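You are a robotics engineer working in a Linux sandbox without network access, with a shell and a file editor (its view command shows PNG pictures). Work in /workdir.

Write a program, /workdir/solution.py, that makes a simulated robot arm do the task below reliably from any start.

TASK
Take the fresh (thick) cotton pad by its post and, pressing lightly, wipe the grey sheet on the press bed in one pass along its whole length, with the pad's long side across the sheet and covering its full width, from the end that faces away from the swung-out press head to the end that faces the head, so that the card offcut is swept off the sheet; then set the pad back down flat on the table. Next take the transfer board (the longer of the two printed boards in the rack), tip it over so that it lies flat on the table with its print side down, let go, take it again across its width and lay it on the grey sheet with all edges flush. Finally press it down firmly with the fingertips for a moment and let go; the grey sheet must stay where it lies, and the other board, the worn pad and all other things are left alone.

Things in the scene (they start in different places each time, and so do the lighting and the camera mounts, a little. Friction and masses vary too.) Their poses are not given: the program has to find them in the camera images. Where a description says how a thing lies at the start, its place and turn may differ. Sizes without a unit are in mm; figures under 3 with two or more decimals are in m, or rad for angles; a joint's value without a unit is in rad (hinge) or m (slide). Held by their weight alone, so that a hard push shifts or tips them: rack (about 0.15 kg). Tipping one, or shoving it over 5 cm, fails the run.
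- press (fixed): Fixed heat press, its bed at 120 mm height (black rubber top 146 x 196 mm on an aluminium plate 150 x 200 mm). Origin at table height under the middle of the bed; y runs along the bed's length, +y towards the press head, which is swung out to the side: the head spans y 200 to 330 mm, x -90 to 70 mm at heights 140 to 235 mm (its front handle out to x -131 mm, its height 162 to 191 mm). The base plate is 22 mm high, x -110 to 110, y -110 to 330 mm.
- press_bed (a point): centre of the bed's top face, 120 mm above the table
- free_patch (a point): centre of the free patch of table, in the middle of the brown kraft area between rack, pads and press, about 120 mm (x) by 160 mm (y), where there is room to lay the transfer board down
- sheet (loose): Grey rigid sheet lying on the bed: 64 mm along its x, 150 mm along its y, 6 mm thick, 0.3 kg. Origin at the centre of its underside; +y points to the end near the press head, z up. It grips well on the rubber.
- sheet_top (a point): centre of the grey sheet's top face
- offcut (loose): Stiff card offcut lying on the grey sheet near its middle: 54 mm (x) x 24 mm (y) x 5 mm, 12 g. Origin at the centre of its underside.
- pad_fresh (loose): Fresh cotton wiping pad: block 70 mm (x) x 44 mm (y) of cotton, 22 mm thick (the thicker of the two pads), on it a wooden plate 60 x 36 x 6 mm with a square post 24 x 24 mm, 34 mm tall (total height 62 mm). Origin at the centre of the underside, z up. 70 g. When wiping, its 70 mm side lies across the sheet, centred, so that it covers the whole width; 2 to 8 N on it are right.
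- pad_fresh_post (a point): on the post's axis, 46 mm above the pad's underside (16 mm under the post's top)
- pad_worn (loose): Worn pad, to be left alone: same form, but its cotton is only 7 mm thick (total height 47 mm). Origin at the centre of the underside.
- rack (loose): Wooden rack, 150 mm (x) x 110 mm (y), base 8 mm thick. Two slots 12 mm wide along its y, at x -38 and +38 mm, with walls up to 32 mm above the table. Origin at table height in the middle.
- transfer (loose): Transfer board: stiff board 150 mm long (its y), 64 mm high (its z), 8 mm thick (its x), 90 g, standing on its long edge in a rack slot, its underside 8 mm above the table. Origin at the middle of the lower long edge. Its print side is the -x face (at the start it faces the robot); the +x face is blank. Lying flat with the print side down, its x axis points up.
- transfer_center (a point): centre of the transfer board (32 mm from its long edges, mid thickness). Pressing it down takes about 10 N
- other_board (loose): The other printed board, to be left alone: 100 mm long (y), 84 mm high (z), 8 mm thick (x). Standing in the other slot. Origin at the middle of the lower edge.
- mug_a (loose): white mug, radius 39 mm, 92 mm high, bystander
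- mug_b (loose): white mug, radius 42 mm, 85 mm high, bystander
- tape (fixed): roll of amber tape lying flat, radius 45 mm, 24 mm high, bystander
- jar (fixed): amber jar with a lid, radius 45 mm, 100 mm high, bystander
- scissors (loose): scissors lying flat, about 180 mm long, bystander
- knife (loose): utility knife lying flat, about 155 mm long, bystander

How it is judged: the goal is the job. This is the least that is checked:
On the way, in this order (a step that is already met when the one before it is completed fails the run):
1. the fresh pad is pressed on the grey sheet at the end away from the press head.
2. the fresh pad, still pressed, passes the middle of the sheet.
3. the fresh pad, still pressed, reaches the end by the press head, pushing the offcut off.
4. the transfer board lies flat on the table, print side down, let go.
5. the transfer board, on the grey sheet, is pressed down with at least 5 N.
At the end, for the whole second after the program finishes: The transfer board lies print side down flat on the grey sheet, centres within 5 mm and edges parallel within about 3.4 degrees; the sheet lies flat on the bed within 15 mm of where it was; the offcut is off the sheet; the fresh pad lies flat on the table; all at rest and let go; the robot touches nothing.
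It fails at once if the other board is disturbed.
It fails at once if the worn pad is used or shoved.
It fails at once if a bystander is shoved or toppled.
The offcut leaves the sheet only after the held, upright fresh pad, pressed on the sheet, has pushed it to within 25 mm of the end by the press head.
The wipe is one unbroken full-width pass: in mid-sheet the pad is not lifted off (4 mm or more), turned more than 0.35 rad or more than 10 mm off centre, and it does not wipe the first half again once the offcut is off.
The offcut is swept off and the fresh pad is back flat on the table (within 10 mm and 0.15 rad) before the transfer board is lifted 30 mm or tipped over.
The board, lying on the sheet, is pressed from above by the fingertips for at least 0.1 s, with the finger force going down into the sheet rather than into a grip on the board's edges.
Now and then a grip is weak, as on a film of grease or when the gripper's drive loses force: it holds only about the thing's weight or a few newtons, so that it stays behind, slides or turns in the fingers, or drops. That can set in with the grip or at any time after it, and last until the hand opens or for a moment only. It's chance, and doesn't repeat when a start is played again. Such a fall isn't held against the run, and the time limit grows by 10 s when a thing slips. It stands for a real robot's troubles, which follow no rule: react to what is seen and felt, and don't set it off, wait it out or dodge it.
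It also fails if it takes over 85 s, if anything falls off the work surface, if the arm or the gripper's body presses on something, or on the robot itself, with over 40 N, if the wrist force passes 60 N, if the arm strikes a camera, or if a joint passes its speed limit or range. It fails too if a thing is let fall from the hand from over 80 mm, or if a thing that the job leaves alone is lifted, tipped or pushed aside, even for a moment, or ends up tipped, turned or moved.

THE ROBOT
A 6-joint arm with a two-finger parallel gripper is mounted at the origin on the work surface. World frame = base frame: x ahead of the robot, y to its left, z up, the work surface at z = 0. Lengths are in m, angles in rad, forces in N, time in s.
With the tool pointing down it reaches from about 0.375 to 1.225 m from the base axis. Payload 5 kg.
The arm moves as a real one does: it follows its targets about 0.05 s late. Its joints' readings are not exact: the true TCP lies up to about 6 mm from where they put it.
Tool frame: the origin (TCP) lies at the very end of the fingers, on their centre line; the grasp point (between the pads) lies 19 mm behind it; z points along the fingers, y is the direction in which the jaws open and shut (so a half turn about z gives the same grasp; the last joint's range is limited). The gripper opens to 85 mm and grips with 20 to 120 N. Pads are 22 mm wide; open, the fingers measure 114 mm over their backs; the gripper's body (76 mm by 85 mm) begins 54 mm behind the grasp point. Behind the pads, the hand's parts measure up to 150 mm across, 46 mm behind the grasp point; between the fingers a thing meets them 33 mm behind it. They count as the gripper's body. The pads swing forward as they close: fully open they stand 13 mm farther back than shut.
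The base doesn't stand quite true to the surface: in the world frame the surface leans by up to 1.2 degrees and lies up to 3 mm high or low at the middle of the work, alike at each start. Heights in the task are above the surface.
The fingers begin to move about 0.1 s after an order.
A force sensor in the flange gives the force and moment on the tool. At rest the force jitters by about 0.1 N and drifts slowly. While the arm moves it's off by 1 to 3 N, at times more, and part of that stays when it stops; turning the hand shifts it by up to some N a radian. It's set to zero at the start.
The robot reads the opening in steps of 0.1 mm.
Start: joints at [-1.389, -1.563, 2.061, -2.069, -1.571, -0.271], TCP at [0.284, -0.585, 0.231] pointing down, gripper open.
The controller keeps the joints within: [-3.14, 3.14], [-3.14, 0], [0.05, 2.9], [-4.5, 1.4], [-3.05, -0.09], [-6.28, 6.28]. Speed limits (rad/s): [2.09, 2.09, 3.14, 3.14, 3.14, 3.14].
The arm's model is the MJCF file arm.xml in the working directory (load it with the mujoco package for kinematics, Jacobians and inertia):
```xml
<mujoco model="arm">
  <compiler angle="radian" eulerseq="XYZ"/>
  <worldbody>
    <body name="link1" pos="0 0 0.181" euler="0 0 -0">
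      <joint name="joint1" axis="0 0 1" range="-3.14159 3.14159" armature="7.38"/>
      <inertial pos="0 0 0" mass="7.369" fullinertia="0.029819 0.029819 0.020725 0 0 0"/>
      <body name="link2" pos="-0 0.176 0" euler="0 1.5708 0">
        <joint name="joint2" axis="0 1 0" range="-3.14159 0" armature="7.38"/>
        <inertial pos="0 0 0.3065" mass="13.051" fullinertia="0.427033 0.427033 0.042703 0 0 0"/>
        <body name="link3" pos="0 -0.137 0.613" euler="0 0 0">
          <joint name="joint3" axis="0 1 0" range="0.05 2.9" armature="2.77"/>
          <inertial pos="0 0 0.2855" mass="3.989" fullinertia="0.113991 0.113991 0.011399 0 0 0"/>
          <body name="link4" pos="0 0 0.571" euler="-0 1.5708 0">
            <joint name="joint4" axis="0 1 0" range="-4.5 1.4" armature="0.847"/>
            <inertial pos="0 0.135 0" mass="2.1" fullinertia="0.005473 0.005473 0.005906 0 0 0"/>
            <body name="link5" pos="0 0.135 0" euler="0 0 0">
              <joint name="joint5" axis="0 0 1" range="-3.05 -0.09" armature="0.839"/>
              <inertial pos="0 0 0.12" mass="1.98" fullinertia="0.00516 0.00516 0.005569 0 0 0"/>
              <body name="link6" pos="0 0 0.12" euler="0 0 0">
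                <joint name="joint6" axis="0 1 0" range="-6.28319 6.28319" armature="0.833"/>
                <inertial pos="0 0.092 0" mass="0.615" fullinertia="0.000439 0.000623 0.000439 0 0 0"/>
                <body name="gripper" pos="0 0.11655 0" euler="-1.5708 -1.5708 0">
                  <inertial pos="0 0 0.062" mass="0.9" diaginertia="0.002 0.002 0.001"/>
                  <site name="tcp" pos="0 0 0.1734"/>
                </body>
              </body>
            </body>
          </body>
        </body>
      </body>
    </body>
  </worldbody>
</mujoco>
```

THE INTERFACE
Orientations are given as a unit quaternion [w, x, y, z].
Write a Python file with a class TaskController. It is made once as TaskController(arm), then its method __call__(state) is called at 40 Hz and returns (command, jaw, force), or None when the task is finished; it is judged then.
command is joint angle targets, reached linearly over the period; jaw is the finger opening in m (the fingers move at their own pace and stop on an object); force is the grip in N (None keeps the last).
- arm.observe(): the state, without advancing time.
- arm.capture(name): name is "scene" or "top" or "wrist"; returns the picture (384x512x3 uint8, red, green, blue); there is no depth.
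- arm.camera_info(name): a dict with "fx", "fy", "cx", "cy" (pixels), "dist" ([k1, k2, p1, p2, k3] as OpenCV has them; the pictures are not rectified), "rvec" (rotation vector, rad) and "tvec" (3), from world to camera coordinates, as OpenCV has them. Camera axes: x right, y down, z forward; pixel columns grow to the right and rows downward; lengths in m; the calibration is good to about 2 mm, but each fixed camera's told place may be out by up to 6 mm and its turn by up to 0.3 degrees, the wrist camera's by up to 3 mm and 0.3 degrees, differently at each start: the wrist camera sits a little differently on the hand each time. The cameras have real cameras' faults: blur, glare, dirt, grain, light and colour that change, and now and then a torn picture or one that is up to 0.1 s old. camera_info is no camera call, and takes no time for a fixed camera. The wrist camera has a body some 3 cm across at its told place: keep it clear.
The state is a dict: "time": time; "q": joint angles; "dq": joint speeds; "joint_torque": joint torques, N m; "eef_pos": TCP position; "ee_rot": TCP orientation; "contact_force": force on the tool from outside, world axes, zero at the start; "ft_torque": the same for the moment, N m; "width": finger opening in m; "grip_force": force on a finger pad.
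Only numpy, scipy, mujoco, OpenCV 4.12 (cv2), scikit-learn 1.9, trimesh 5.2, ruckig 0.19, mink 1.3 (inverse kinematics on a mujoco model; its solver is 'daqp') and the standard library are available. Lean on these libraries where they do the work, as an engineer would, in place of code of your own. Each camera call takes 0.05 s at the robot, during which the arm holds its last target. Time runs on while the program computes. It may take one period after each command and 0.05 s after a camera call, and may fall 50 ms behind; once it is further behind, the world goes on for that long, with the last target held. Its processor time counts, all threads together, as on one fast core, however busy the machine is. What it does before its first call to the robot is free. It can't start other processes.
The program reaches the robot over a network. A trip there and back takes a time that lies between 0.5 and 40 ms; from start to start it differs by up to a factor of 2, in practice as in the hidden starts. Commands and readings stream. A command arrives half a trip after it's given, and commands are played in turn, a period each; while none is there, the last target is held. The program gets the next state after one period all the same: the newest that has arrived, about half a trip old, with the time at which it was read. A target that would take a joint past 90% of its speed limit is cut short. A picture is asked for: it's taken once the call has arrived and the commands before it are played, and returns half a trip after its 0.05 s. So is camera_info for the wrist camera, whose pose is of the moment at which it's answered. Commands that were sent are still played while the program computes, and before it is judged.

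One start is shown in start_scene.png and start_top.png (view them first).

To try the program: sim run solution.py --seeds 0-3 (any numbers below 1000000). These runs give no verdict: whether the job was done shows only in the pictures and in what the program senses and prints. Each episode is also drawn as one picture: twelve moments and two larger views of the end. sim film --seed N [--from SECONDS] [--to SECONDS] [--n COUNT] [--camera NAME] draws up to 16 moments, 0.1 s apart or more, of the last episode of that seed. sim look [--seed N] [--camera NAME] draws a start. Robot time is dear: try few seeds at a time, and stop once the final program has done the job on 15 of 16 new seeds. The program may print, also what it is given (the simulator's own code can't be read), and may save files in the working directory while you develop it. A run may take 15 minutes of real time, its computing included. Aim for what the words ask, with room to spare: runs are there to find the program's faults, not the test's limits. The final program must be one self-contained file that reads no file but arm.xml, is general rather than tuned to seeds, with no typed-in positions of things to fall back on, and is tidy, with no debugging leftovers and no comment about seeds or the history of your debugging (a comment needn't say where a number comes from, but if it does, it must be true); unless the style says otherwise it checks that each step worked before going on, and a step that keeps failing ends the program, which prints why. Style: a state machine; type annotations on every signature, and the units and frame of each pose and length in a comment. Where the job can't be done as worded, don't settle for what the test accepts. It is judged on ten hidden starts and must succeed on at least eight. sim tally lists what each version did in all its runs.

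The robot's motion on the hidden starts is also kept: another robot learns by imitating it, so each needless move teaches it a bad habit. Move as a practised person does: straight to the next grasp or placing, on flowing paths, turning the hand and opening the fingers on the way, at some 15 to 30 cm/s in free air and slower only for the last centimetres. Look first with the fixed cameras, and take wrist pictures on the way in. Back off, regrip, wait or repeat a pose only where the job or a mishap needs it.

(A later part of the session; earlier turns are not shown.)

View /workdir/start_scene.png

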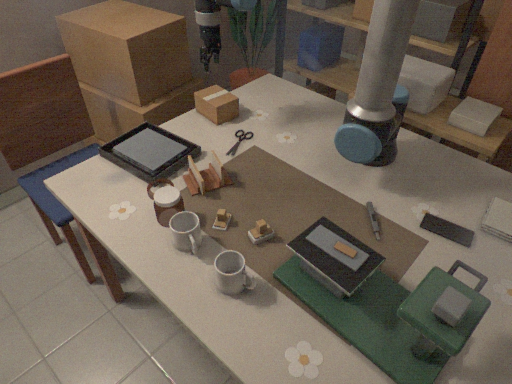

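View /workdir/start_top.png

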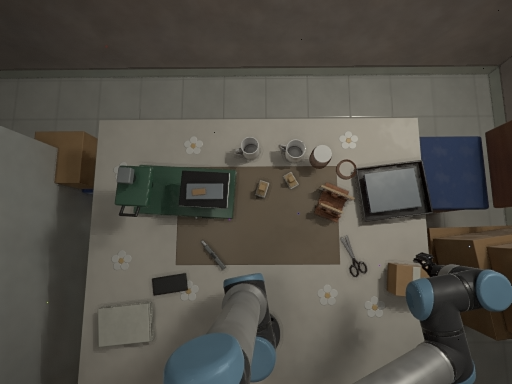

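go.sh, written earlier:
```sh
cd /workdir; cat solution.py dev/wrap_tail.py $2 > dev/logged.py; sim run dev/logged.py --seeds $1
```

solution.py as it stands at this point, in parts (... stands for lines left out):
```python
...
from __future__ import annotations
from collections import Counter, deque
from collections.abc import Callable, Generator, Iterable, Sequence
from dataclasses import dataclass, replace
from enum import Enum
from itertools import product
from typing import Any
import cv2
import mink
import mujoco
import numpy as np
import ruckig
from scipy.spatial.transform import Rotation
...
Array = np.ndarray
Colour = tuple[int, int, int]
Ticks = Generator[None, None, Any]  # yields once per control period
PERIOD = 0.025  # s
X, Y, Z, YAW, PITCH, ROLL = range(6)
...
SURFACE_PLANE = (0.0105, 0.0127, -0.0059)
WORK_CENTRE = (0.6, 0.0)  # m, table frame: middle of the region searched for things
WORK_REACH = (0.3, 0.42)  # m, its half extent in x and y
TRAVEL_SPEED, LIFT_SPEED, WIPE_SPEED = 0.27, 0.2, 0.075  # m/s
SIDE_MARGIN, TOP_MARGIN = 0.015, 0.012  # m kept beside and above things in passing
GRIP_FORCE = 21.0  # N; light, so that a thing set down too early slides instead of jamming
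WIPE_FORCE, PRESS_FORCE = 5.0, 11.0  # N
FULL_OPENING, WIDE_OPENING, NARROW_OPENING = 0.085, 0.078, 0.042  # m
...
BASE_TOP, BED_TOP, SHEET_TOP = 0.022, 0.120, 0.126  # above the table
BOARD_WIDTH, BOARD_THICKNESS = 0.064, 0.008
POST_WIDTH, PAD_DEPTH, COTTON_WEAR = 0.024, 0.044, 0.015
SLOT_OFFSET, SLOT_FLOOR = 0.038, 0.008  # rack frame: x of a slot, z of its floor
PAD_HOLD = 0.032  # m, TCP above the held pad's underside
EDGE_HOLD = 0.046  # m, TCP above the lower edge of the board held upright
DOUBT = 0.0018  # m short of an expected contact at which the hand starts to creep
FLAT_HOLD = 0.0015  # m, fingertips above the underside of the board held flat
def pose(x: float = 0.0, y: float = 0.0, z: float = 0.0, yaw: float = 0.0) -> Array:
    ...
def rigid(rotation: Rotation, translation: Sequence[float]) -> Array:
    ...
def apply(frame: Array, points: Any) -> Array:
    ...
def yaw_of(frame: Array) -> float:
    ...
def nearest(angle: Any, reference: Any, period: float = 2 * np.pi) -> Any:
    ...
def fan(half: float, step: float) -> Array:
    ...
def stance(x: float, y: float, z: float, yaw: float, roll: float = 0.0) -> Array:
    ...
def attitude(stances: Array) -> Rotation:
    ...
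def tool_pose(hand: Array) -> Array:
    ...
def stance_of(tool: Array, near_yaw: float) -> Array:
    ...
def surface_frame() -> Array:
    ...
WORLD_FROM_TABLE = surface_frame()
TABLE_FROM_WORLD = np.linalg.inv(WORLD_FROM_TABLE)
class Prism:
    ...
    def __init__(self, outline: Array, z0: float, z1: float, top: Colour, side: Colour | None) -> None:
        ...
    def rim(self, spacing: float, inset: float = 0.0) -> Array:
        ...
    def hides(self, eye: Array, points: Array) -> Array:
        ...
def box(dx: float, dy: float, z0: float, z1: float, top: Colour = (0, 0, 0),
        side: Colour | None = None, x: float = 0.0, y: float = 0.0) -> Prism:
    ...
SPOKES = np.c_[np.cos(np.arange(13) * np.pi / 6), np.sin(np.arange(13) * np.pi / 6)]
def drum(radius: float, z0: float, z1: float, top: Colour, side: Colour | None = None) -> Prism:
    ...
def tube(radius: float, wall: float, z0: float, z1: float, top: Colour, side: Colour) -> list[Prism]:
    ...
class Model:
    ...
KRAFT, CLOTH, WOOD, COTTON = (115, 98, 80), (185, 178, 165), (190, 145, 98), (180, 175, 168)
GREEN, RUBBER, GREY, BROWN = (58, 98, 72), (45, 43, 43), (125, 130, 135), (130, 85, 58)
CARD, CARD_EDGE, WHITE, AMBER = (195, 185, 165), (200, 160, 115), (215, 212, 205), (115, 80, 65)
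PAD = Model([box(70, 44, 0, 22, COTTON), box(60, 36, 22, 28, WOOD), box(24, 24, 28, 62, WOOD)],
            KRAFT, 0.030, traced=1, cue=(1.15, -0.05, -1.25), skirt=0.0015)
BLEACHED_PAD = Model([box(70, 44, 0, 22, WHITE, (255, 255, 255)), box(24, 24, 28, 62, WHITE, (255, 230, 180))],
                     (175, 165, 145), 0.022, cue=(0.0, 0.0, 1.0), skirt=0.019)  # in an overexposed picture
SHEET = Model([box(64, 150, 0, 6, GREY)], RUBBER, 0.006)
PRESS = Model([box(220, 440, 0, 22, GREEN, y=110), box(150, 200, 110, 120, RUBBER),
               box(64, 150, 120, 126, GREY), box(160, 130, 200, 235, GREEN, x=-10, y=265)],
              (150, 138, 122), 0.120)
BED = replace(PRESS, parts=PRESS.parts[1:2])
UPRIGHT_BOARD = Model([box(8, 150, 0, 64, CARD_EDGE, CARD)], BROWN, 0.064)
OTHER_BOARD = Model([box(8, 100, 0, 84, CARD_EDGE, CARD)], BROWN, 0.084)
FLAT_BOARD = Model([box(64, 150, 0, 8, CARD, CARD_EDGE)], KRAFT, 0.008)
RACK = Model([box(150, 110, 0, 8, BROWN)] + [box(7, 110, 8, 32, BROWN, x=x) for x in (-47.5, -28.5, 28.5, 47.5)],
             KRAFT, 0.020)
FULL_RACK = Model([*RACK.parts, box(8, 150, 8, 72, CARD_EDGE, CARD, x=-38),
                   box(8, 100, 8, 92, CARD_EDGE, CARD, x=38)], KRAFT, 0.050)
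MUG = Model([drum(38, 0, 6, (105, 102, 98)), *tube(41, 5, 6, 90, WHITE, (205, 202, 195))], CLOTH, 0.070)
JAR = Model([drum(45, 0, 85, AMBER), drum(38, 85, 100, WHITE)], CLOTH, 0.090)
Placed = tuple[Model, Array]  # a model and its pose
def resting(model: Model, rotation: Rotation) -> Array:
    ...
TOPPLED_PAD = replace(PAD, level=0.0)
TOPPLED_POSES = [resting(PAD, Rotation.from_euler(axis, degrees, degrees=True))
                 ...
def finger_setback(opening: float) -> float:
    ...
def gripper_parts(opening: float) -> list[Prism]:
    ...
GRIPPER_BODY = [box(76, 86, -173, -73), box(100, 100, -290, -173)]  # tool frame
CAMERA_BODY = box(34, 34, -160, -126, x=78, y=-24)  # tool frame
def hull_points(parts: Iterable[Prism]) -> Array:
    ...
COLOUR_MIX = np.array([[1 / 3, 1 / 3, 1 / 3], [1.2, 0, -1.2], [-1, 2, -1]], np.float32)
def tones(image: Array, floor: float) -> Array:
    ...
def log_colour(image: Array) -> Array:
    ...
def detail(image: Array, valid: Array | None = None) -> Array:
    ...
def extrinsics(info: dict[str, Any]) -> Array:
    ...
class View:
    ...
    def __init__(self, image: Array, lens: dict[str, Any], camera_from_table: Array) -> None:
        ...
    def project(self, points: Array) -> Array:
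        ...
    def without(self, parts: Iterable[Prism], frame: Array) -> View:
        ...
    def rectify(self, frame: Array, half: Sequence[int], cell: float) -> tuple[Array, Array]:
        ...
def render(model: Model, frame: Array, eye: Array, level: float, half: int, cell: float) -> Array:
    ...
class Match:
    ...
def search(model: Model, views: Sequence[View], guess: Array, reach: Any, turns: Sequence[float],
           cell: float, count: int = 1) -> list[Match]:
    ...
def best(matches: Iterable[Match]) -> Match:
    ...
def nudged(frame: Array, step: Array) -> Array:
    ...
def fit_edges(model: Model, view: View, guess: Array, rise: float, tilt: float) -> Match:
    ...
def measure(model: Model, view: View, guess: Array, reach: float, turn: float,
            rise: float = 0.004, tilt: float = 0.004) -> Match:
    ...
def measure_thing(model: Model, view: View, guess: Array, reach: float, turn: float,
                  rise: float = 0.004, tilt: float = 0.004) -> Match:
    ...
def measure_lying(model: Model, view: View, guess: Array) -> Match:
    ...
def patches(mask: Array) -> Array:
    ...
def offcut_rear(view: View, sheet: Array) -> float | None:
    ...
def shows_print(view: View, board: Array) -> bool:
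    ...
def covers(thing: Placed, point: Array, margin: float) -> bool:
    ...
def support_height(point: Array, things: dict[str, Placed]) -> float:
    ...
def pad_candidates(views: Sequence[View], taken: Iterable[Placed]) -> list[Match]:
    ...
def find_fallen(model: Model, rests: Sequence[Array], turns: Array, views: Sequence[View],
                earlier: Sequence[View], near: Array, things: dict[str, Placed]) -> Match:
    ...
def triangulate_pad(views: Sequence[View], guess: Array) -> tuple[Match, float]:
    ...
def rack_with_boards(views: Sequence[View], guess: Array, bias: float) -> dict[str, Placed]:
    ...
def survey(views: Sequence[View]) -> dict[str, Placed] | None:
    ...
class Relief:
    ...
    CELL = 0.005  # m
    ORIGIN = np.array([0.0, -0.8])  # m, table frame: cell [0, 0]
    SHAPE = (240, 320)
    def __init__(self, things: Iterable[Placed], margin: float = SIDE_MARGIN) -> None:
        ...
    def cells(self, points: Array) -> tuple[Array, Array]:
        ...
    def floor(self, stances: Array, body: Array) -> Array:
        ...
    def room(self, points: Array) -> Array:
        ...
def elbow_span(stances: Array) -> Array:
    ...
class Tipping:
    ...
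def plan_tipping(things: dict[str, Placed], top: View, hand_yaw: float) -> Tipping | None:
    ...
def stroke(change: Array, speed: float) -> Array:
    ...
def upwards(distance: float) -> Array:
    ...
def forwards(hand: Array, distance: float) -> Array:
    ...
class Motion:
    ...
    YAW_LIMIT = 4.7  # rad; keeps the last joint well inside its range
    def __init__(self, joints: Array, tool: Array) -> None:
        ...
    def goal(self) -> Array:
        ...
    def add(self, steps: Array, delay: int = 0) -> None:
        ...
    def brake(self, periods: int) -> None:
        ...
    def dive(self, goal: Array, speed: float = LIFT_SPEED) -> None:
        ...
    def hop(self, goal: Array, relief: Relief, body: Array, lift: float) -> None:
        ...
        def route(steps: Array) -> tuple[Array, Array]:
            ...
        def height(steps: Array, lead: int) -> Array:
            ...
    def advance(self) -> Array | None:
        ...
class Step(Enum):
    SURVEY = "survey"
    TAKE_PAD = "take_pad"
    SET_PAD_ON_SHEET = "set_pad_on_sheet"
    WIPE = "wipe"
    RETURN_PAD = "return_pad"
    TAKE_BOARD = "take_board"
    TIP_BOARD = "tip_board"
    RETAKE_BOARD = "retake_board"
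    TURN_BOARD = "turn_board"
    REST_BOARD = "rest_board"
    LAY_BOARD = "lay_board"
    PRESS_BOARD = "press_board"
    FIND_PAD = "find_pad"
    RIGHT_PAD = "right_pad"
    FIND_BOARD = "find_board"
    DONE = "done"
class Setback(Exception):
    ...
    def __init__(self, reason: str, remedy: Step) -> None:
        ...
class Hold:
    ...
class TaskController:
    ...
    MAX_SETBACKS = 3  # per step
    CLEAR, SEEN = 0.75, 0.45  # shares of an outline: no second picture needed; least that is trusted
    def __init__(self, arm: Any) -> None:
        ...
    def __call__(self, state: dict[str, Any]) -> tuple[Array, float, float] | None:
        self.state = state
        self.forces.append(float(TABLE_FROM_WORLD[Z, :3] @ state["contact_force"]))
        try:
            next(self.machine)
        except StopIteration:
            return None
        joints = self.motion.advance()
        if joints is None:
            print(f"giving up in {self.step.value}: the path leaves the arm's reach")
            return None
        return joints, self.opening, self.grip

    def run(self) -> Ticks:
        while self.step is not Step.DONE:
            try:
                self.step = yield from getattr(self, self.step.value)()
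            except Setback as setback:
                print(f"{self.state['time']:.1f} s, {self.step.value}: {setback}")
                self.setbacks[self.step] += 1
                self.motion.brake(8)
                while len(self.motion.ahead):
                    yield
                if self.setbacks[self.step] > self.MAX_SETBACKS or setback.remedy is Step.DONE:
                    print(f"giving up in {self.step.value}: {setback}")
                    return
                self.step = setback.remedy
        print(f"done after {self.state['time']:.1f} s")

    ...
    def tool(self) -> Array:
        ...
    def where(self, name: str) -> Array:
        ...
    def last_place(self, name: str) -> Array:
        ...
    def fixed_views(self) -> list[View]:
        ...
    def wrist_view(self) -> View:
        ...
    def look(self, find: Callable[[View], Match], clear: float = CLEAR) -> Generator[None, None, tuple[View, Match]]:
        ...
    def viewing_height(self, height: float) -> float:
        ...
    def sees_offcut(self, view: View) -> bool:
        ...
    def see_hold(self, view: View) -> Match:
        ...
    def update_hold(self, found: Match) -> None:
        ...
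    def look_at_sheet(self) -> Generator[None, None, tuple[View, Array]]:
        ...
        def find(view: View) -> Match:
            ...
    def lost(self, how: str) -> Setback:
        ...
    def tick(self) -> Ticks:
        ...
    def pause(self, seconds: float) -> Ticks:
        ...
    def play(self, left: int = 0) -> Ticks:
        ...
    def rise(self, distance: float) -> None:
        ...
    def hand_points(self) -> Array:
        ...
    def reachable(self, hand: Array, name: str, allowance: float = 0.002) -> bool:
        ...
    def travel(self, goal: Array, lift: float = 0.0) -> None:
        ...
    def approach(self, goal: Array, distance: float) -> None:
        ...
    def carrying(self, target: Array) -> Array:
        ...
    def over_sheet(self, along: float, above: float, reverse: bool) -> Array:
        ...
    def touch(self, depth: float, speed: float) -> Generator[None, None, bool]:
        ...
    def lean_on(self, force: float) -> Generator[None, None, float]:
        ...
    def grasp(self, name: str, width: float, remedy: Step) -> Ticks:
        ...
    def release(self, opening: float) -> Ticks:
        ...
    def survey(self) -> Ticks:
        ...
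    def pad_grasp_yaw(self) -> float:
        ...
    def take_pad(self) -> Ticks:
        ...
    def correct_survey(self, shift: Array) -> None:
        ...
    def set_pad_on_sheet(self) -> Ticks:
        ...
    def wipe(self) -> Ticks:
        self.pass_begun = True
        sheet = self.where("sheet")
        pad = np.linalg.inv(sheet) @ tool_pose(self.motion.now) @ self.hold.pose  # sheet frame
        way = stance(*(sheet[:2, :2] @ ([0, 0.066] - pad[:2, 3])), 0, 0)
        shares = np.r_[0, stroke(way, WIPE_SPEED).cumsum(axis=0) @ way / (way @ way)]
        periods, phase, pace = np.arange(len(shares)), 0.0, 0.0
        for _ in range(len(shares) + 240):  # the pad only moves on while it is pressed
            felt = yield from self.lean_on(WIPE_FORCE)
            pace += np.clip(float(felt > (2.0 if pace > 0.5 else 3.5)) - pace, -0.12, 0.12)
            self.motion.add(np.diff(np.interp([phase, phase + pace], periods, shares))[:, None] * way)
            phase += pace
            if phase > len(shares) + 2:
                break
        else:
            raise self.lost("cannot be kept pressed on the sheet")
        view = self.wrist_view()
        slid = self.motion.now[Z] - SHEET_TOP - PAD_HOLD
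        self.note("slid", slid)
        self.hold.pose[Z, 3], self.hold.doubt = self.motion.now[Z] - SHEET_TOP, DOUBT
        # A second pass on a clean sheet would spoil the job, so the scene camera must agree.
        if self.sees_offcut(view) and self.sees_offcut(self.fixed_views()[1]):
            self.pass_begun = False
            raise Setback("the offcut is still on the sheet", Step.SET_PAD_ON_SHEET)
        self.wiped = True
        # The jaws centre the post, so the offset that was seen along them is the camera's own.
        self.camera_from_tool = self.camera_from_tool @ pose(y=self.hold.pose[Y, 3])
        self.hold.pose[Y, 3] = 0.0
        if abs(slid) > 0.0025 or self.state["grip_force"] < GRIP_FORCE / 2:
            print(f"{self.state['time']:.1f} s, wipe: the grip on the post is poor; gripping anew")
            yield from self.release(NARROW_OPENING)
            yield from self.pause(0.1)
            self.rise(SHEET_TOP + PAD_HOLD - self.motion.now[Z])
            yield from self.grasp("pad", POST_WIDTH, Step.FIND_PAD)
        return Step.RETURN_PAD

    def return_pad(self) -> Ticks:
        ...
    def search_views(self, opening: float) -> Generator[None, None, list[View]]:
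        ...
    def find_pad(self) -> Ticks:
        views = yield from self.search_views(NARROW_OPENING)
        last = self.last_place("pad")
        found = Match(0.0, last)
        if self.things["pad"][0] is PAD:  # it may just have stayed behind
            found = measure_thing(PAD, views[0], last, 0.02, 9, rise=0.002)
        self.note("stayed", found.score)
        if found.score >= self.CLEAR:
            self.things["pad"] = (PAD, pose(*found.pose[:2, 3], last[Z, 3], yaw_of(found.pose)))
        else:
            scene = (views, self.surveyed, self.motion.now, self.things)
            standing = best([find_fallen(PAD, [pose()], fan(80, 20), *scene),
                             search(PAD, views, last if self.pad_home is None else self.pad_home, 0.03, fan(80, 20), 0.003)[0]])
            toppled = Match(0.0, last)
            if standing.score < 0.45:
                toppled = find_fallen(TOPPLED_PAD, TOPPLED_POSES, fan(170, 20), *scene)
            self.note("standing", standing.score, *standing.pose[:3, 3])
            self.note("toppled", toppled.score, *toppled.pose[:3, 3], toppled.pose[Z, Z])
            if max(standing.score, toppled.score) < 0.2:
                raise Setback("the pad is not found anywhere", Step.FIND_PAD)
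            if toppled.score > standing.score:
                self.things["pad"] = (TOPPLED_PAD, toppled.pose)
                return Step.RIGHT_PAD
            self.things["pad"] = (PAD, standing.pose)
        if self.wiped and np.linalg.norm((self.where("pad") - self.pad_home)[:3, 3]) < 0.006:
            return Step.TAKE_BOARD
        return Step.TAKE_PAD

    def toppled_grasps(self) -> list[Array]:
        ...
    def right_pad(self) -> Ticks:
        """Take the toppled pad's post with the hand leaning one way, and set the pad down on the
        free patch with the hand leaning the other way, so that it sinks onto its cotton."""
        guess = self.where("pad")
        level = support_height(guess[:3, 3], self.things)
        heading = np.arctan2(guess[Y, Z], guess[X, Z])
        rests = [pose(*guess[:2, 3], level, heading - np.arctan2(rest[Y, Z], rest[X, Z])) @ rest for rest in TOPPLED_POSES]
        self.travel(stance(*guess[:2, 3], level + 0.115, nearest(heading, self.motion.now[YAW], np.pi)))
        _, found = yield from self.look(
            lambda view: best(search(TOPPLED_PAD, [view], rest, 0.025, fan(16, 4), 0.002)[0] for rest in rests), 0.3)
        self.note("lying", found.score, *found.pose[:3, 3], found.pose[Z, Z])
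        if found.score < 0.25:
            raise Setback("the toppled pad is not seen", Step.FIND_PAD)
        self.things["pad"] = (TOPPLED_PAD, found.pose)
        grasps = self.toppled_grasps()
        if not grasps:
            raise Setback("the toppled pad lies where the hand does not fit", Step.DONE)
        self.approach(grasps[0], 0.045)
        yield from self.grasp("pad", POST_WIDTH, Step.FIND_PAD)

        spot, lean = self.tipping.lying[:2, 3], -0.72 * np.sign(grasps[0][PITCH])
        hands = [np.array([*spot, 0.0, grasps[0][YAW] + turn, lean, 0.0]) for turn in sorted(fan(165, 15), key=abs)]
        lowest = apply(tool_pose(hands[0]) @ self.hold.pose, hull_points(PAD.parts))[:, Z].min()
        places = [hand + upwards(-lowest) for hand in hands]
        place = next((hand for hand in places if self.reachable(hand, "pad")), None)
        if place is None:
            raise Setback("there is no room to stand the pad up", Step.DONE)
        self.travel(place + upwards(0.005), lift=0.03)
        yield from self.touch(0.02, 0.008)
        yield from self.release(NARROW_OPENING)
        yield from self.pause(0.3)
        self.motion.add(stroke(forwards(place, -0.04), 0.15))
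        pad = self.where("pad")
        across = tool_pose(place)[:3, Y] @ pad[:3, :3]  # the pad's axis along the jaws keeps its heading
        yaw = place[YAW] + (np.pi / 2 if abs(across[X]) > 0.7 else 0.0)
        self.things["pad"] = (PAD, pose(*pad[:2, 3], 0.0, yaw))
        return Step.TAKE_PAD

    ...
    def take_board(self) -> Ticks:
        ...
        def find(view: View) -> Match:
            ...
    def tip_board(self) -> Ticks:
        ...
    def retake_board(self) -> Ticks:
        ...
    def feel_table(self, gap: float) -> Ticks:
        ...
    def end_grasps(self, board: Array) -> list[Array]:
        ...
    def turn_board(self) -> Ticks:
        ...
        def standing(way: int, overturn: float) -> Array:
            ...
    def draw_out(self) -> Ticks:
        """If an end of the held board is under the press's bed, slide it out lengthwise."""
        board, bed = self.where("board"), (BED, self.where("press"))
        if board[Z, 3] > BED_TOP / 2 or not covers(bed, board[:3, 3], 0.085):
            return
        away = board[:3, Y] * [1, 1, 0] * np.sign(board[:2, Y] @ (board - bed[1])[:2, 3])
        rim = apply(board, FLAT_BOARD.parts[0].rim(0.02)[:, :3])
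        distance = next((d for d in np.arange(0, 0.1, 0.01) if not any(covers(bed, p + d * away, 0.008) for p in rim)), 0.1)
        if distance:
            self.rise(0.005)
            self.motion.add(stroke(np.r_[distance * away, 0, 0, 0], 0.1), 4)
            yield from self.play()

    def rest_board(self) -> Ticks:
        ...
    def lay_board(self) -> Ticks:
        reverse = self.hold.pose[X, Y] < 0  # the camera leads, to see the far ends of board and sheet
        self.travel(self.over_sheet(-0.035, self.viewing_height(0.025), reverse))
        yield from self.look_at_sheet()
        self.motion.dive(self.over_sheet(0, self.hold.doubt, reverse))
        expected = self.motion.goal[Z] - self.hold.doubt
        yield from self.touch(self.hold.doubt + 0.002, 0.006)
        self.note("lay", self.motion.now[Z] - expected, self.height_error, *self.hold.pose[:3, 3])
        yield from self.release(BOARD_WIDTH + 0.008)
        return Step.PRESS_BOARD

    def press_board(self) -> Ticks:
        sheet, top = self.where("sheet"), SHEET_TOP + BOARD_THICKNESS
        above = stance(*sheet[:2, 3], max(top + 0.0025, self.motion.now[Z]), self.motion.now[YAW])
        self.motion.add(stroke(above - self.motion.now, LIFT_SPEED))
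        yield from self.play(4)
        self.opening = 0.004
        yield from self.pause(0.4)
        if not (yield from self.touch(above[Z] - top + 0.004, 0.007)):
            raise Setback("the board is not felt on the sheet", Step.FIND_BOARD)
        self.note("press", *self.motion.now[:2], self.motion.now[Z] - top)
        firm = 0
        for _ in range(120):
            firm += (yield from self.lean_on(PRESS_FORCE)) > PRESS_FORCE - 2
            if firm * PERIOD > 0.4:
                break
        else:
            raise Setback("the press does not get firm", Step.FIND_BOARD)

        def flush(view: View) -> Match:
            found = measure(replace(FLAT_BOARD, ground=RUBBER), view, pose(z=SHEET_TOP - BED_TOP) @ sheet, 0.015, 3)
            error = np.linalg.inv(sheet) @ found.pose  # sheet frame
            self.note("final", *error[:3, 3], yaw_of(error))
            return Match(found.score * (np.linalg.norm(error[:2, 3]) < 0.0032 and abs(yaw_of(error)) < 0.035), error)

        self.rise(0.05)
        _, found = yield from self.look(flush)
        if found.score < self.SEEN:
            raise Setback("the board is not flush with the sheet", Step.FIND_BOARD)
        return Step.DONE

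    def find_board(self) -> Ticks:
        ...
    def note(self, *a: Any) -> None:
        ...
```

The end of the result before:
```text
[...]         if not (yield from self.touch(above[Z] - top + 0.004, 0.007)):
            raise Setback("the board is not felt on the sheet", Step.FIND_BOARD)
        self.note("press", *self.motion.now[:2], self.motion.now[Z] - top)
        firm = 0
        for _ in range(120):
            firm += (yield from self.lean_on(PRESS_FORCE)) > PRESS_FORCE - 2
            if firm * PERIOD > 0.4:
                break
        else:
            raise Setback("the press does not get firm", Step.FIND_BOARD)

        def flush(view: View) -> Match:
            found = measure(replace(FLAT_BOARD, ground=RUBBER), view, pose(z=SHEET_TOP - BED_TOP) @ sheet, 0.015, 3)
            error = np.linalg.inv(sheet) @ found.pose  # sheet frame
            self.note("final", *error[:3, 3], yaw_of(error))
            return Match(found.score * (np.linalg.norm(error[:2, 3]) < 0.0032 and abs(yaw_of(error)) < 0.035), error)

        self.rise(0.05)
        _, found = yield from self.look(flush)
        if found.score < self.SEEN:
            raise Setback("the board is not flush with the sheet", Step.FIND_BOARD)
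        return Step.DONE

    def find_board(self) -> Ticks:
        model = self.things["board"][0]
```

```bash
cd /workdir && sed -n 1499,1560p solution.py; wc -l solution.py; cat dev/ed.py; cat dev/go.sh; cat dev/wrap_tail.py; sim tally | tail -40; sim --help
```

```text
    def find_board(self) -> Ticks:
        model = self.things["board"][0]
        views = yield from self.search_views(NARROW_OPENING if model is UPRIGHT_BOARD else WIDE_OPENING)
        if model is UPRIGHT_BOARD:  # it may just have stayed behind
            emptied = replace(FULL_RACK, parts=[*RACK.parts, FULL_RACK.parts[-1]])
            full, empty = (search(rack, views, self.where("rack"), 0.012, fan(3, 3), 0.003)[0].score
                           for rack in (FULL_RACK, emptied))
            self.note("inslot", full, empty)
            if full > empty:
                return Step.TAKE_BOARD
        else:
            last = self.last_place("board")
            found = measure(FLAT_BOARD, views[0], last, 0.025, 9)
            self.note("stayed", found.score)
            if found.score >= self.CLEAR:
                self.things["board"] = (FLAT_BOARD, pose(*found.pose[:2, 3], last[Z, 3], yaw_of(found.pose)))
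                return Step.RETAKE_BOARD
        found = find_fallen(FLAT_BOARD, [pose()], fan(84, 12), views, self.surveyed, self.motion.now, self.things)
        self.note("findboard", found.score, *found.pose[:3, 3])
        if found.score < 0.18:
            raise Setback("the board is not found anywhere", Step.FIND_BOARD)
        self.things["board"] = (FLAT_BOARD, found.pose)
        return Step.RETAKE_BOARD

    def note(self, *a: Any) -> None:
        pass
1524 solution.py
def edit(pairs,path='/workdir/solution.py'):
    s=open(path).read()
    for a,b in pairs:
        if isinstance(a,tuple):
            i=s.index(a[0]);j=s.index(a[1],i);s=s[:i]+b+s[j:]
        else:
            assert s.count(a)==1,(s.count(a),a);s=s.replace(a,b)
    open(path,'w').write(s)
cd /workdir; cat solution.py dev/wrap_tail.py $2 > dev/logged.py; sim run dev/logged.py --seeds $1

import pickle,os,time as _time
_Base=TaskController
_fit=fit_edges
_FITS=[]
def fit_edges(model,view,guess,rise,tilt):
    r=_fit(model,view,guess,rise,tilt);_FITS.append((id(view.image),[p.corners for p in model.parts[model.traced:model.traced+1]],view.project(apply(r.pose,model.parts[model.traced].corners)),r.score));return r
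class TaskController(_Base):
    def __init__(s,arm):
        s.log=[];s.pics=[];s.notes=[];super().__init__(arm);s.t0=None
    def note(s,*a):
        s.notes.append(a);print('   ',a[0],[None if x is None else round(float(x)*1e3,1) for x in a[1:]],round(s.motion.now[YAW],1))
    def wrist_view(s):
        v=super().wrist_view();s.pics.append((s.step.value,s.state['time'],'wrist',v.image,v.lens,v.camera_from_table,v.valid>0,id(v.image)));return v
    def fixed_views(s):
        V=super().fixed_views()
        for n,v in zip(('top','scene'),V):s.pics.append((s.step.value,s.state['time'],n,v.image,v.lens,v.camera_from_table,None,id(v.image)))
        return V
    def __call__(s,st):
        try: r=super().__call__(st)
        except Exception:
            import traceback;print(traceback.format_exc());r=None
        s.log.append((s.step.value,st,s.motion.now.copy(),s.opening,s.unloaded,s.hold is not None))
        if r is not None: r=INJECT(s,st,r)
        if r is None:
            k=len([f for f in os.listdir('data') if f.startswith('run')]);print('    log',k)
            pickle.dump(dict(log=s.log,pics=s.pics,notes=s.notes,fits=_FITS,things={n:t[1] for n,t in s.things.items()},home=s.pad_home),open(f'data/run{k}.pkl','wb'))
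        return r
def INJECT(s,st,r): return r
versions 1-4: 20 runs
version 5, dev/logged.py: 1 runs, on seeds 0; peak wrist force 2 N, highest fall 0 mm, largest shift of a thing to be left alone 0 mm
version 6, dev/logged.py: 4 runs, on seeds 0,3-5; peak wrist force 20 N, highest fall 56 mm, largest shift of a thing to be left alone 0 mm
version 7, dev/logged.py: 2 runs, on seeds 6-7; peak wrist force 9 N, highest fall 85 mm, largest shift of a thing to be left alone 19 mm
version 8, dev/logged.py: 2 runs, on seeds 6-7; peak wrist force 22 N, highest fall 86 mm, largest shift of a thing to be left alone 10 mm
version 9, dev/logged.py: 2 runs, on seeds 9-10; peak wrist force 30 N, highest fall 52 mm, largest shift of a thing to be left alone 1 mm
version 10, dev/logged.py: 2 runs, on seeds 12-13; peak wrist force 59 N, highest fall 36 mm, largest shift of a thing to be left alone 0 mm
version 11, dev/logged.py: 1 runs, on seeds 12; peak wrist force 60 N, highest fall 0 mm, largest shift of a thing to be left alone 0 mm
version 12, dev/logged.py: 1 runs, on seeds 12; peak wrist force 64 N, highest fall 2 mm, largest shift of a thing to be left alone 0 mm
version 13, dev/logged.py: 1 runs, on seeds 12; peak wrist force 62 N, highest fall 1 mm, largest shift of a thing to be left alone 0 mm
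version 14, dev/logged.py: 1 runs, on seeds 12; peak wrist force 19 N, highest fall 29 mm, largest shift of a thing to be left alone 0 mm
version 15, dev/logged.py: 5 runs, on seeds 8,11,13-15; peak wrist force 48 N, highest fall 1 mm, largest shift of a thing to be left alone 0 mm
version 16, dev/logged.py: 3 runs, on seeds 8,13-14; peak wrist force 20 N, highest fall 1 mm, largest shift of a thing to be left alone 2 mm
The program as it stands hasn't run.
usage: sim [-h] {run,look,film,tally} ...

positional arguments:
  {run,look,film,tally}

options:
  -h, --help            show this help message and exit
```

```bash
cd /workdir && python - <<'E'
import re
s=open('solution.py').read()
s=s[:s.index('\n    def note(self')]
s=''.join(l for l in s.splitlines(True) if 'self.note(' not in l)
open('solution.py','w').write(s)
E
cd dev && python - <<'E'
from ed import edit
edit([
("        expected = self.motion.goal[Z] - self.hold.doubt\n        yield from self.touch(self.hold.doubt + 0.002","        yield from self.touch(self.hold.doubt + 0.002"),
("""                print(f"{self.state['time']:.1f} s, {self.step.value}: {setback}")
""","""                self.report(str(setback))
"""),
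("""                    print(f"giving up in {self.step.value}: {setback}")
""","""                    self.report(f"giving up, because {setback}")
"""),
("""            print(f"giving up in {self.step.value}: the path leaves the arm's reach")
""","""            self.report("giving up, because the path leaves the arm's reach")
"""),
("""        print(f"done after {self.state['time']:.1f} s")
""","""        self.report("the job is finished")

    def report(self, news: str) -> None:
        print(f"{self.state['time']:.1f} s, {self.step.value}: {news}")
"""),
("""            print(f"{self.state['time']:.1f} s, wipe: the grip on the post is poor; gripping anew")
""","""            self.report("the grip on the post is poor; gripping anew")
"""),
("""        periods, phase, pace = np.arange(len(shares)), 0.0, 0.0
""","""        periods, phase, pace = np.arange(len(shares)), 0.0, 0.0
        loads = []  # N on the pad while it moves
"""),
("""            phase += pace
""","""            phase += pace
            loads += [felt] * int(pace > 0)
"""),
("""        self.wiped = True
""","""        self.wiped = True
        self.report(f"the offcut is off; wiped with {min(loads):.1f} to {max(loads):.1f} N")
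"""),
("""            raise Setback("the board is not flush with the sheet", Step.FIND_BOARD)
""","""            raise Setback("the board is not flush with the sheet", Step.FIND_BOARD)
        self.report(f"the board is seen {1000 * np.linalg.norm(found.pose[:2, 3]):.1f} mm and "
                    f"{np.degrees(abs(yaw_of(found.pose))):.1f} degrees from flush")
"""),
("""            standing = best([find_fallen(PAD, [pose()], fan(80, 20), *scene),
                             search(PAD, views, last if self.pad_home is None else self.pad_home, 0.03, fan(80, 20), 0.003)[0]])
""","""            home = last if self.pad_home is None else self.pad_home
            standing = best([find_fallen(PAD, [pose()], fan(80, 20), *scene),
                             search(PAD, views, home, 0.03, fan(80, 20), 0.003)[0]])
"""),
("""        rests = [pose(*guess[:2, 3], level, heading - np.arctan2(rest[Y, Z], rest[X, Z])) @ rest for rest in TOPPLED_POSES]
""","""        rests = [pose(*guess[:2, 3], level, heading - np.arctan2(rest[Y, Z], rest[X, Z])) @ rest
                 for rest in TOPPLED_POSES]
"""),
("""        distance = next((d for d in np.arange(0, 0.1, 0.01) if not any(covers(bed, p + d * away, 0.008) for p in rim)), 0.1)
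""","""        distance = next((d for d in np.arange(0, 0.1, 0.01)
                         if not any(covers(bed, point + d * away, 0.008) for point in rim)), 0.1)
"""),
("""            loads += [felt] * int(pace > 0)
""","""            if pace > 0:
                loads.append(felt)
"""),
])
E
cd ..; awk 'length>120{print FILENAME": "FNR": "length}' solution.py; python -m pyflakes solution.py 2>&1 | head; python - <<'E'
import ast,re
s=open('/workdir/solution.py').read();t=ast.parse(s)
for n in ast.walk(t):
    if isinstance(n,ast.FunctionDef):
        if n.returns is None: print('ret',n.name)
        for a in n.args.args:
            if a.annotation is None and a.arg!='self': print('arg',n.name,a.arg)
names=set()
for n in ast.walk(t):
    if isinstance(n,(ast.FunctionDef,ast.ClassDef)): names.add(n.name)
    if isinstance(n,ast.Name) and isinstance(n.ctx,ast.Store): names.add(n.id)
    if isinstance(n,ast.Attribute) and isinstance(n.ctx,ast.Store): names.add(n.attr)
    if isinstance(n,(ast.Import,ast.ImportFrom)):
        for a in n.names: names.add(a.asname or a.name)
for n in sorted(names):
    if len(re.findall(r'\b'+n+r'\b',s))<2: print('once',n)
# locals unused
for f in ast.walk(t):
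    if isinstance(f,ast.FunctionDef):
        st={n.id for n in ast.walk(f) if isinstance(n,ast.Name) and isinstance(n.ctx,ast.Store)}|{a.arg for a in f.args.args}
        ld={n.id for n in ast.walk(f) if isinstance(n,ast.Name) and isinstance(n.ctx,ast.Load)}
        u=st-ld-{'_','self'}
        if u: print('unused',f.name,u)
E
tail -5 solution.py
```

```text
once ROLL
once TaskController
once __call__
once annotations
once max_acceleration
once max_jerk
once max_velocity
once target_position
unused search {'scores'}
        found = find_fallen(FLAT_BOARD, [pose()], fan(84, 12), views, self.surveyed, self.motion.now, self.things)
        if found.score < 0.18:
            raise Setback("the board is not found anywhere", Step.FIND_BOARD)
        self.things["board"] = (FLAT_BOARD, found.pose)
        return Step.RETAKE_BOARD
```

```bash
cd /workdir && sim run solution.py --seeds 100-103; sim tally | tail -3
```

```text
seed 100: ran (28.7 s, 1.04 s of it while the program computed)
  peaks (forces smoothed over 0.04 s; joint_speed as a share of its limit): {'wrist_N': 18.84, 'joint_speed': 0.63}
  printed:
    9.6 s, wipe: the offcut is off; wiped with 2.7 to 6.4 N
    27.3 s, press_board: the board is seen 0.8 mm and 0.0 degrees from flush
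    27.3 s, done: the job is finished
seed 101: ran (30.8 s, 1.02 s of it while the program computed)
  peaks (forces smoothed over 0.04 s; joint_speed as a share of its limit): {'wrist_N': 11.14, 'joint_speed': 0.68}
  printed:
    11.3 s, wipe: the offcut is off; wiped with 1.2 to 8.5 N
    29.4 s, press_board: the board is seen 0.6 mm and 0.0 degrees from flush
    29.4 s, done: the job is finished
seed 102: ran (29.47 s, 1.02 s of it while the program computed)
  peaks (forces smoothed over 0.04 s; joint_speed as a share of its limit): {'wrist_N': 12.05, 'joint_speed': 0.59}
  printed:
    10.3 s, wipe: the offcut is off; wiped with 2.1 to 6.1 N
    28.1 s, press_board: the board is seen 1.0 mm and 0.0 degrees from flush
    28.1 s, done: the job is finished
seed 103: ran (30.31 s, 1.01 s of it while the program computed)
  peaks (forces smoothed over 0.04 s; joint_speed as a share of its limit): {'wrist_N': 12.06, 'joint_speed': 0.35}
  printed:
    10.5 s, wipe: the offcut is off; wiped with 1.1 to 6.8 N
    28.9 s, press_board: the board is seen 0.5 mm and 0.0 degrees from flush
    28.9 s, done: the job is finished
seed 100 drawn, picture: /workdir/pics/film_49_100.png
seed 101 drawn, picture: /workdir/pics/film_49_101.png
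seed 102 drawn, picture: /workdir/pics/film_49_102.png
seed 103 drawn, picture: /workdir/pics/film_49_103.png
4 run
version 15, dev/logged.py: 5 runs, on seeds 8,11,13-15; peak wrist force 48 N, highest fall 1 mm, largest shift of a thing to be left alone 0 mm
version 16, dev/logged.py: 3 runs, on seeds 8,13-14; peak wrist force 20 N, highest fall 1 mm, largest shift of a thing to be left alone 2 mm
version 17, solution.py as it stands: 4 runs, on seeds 100-103; peak wrist force 19 N, highest fall 58 mm, largest shift of a thing to be left alone 0 mm
```

View /workdir/pics/film_49_101.png

View /workdir/pics/film_49_103.png

View /workdir/pics/film_49_100.png

View /workdir/pics/film_49_102.png

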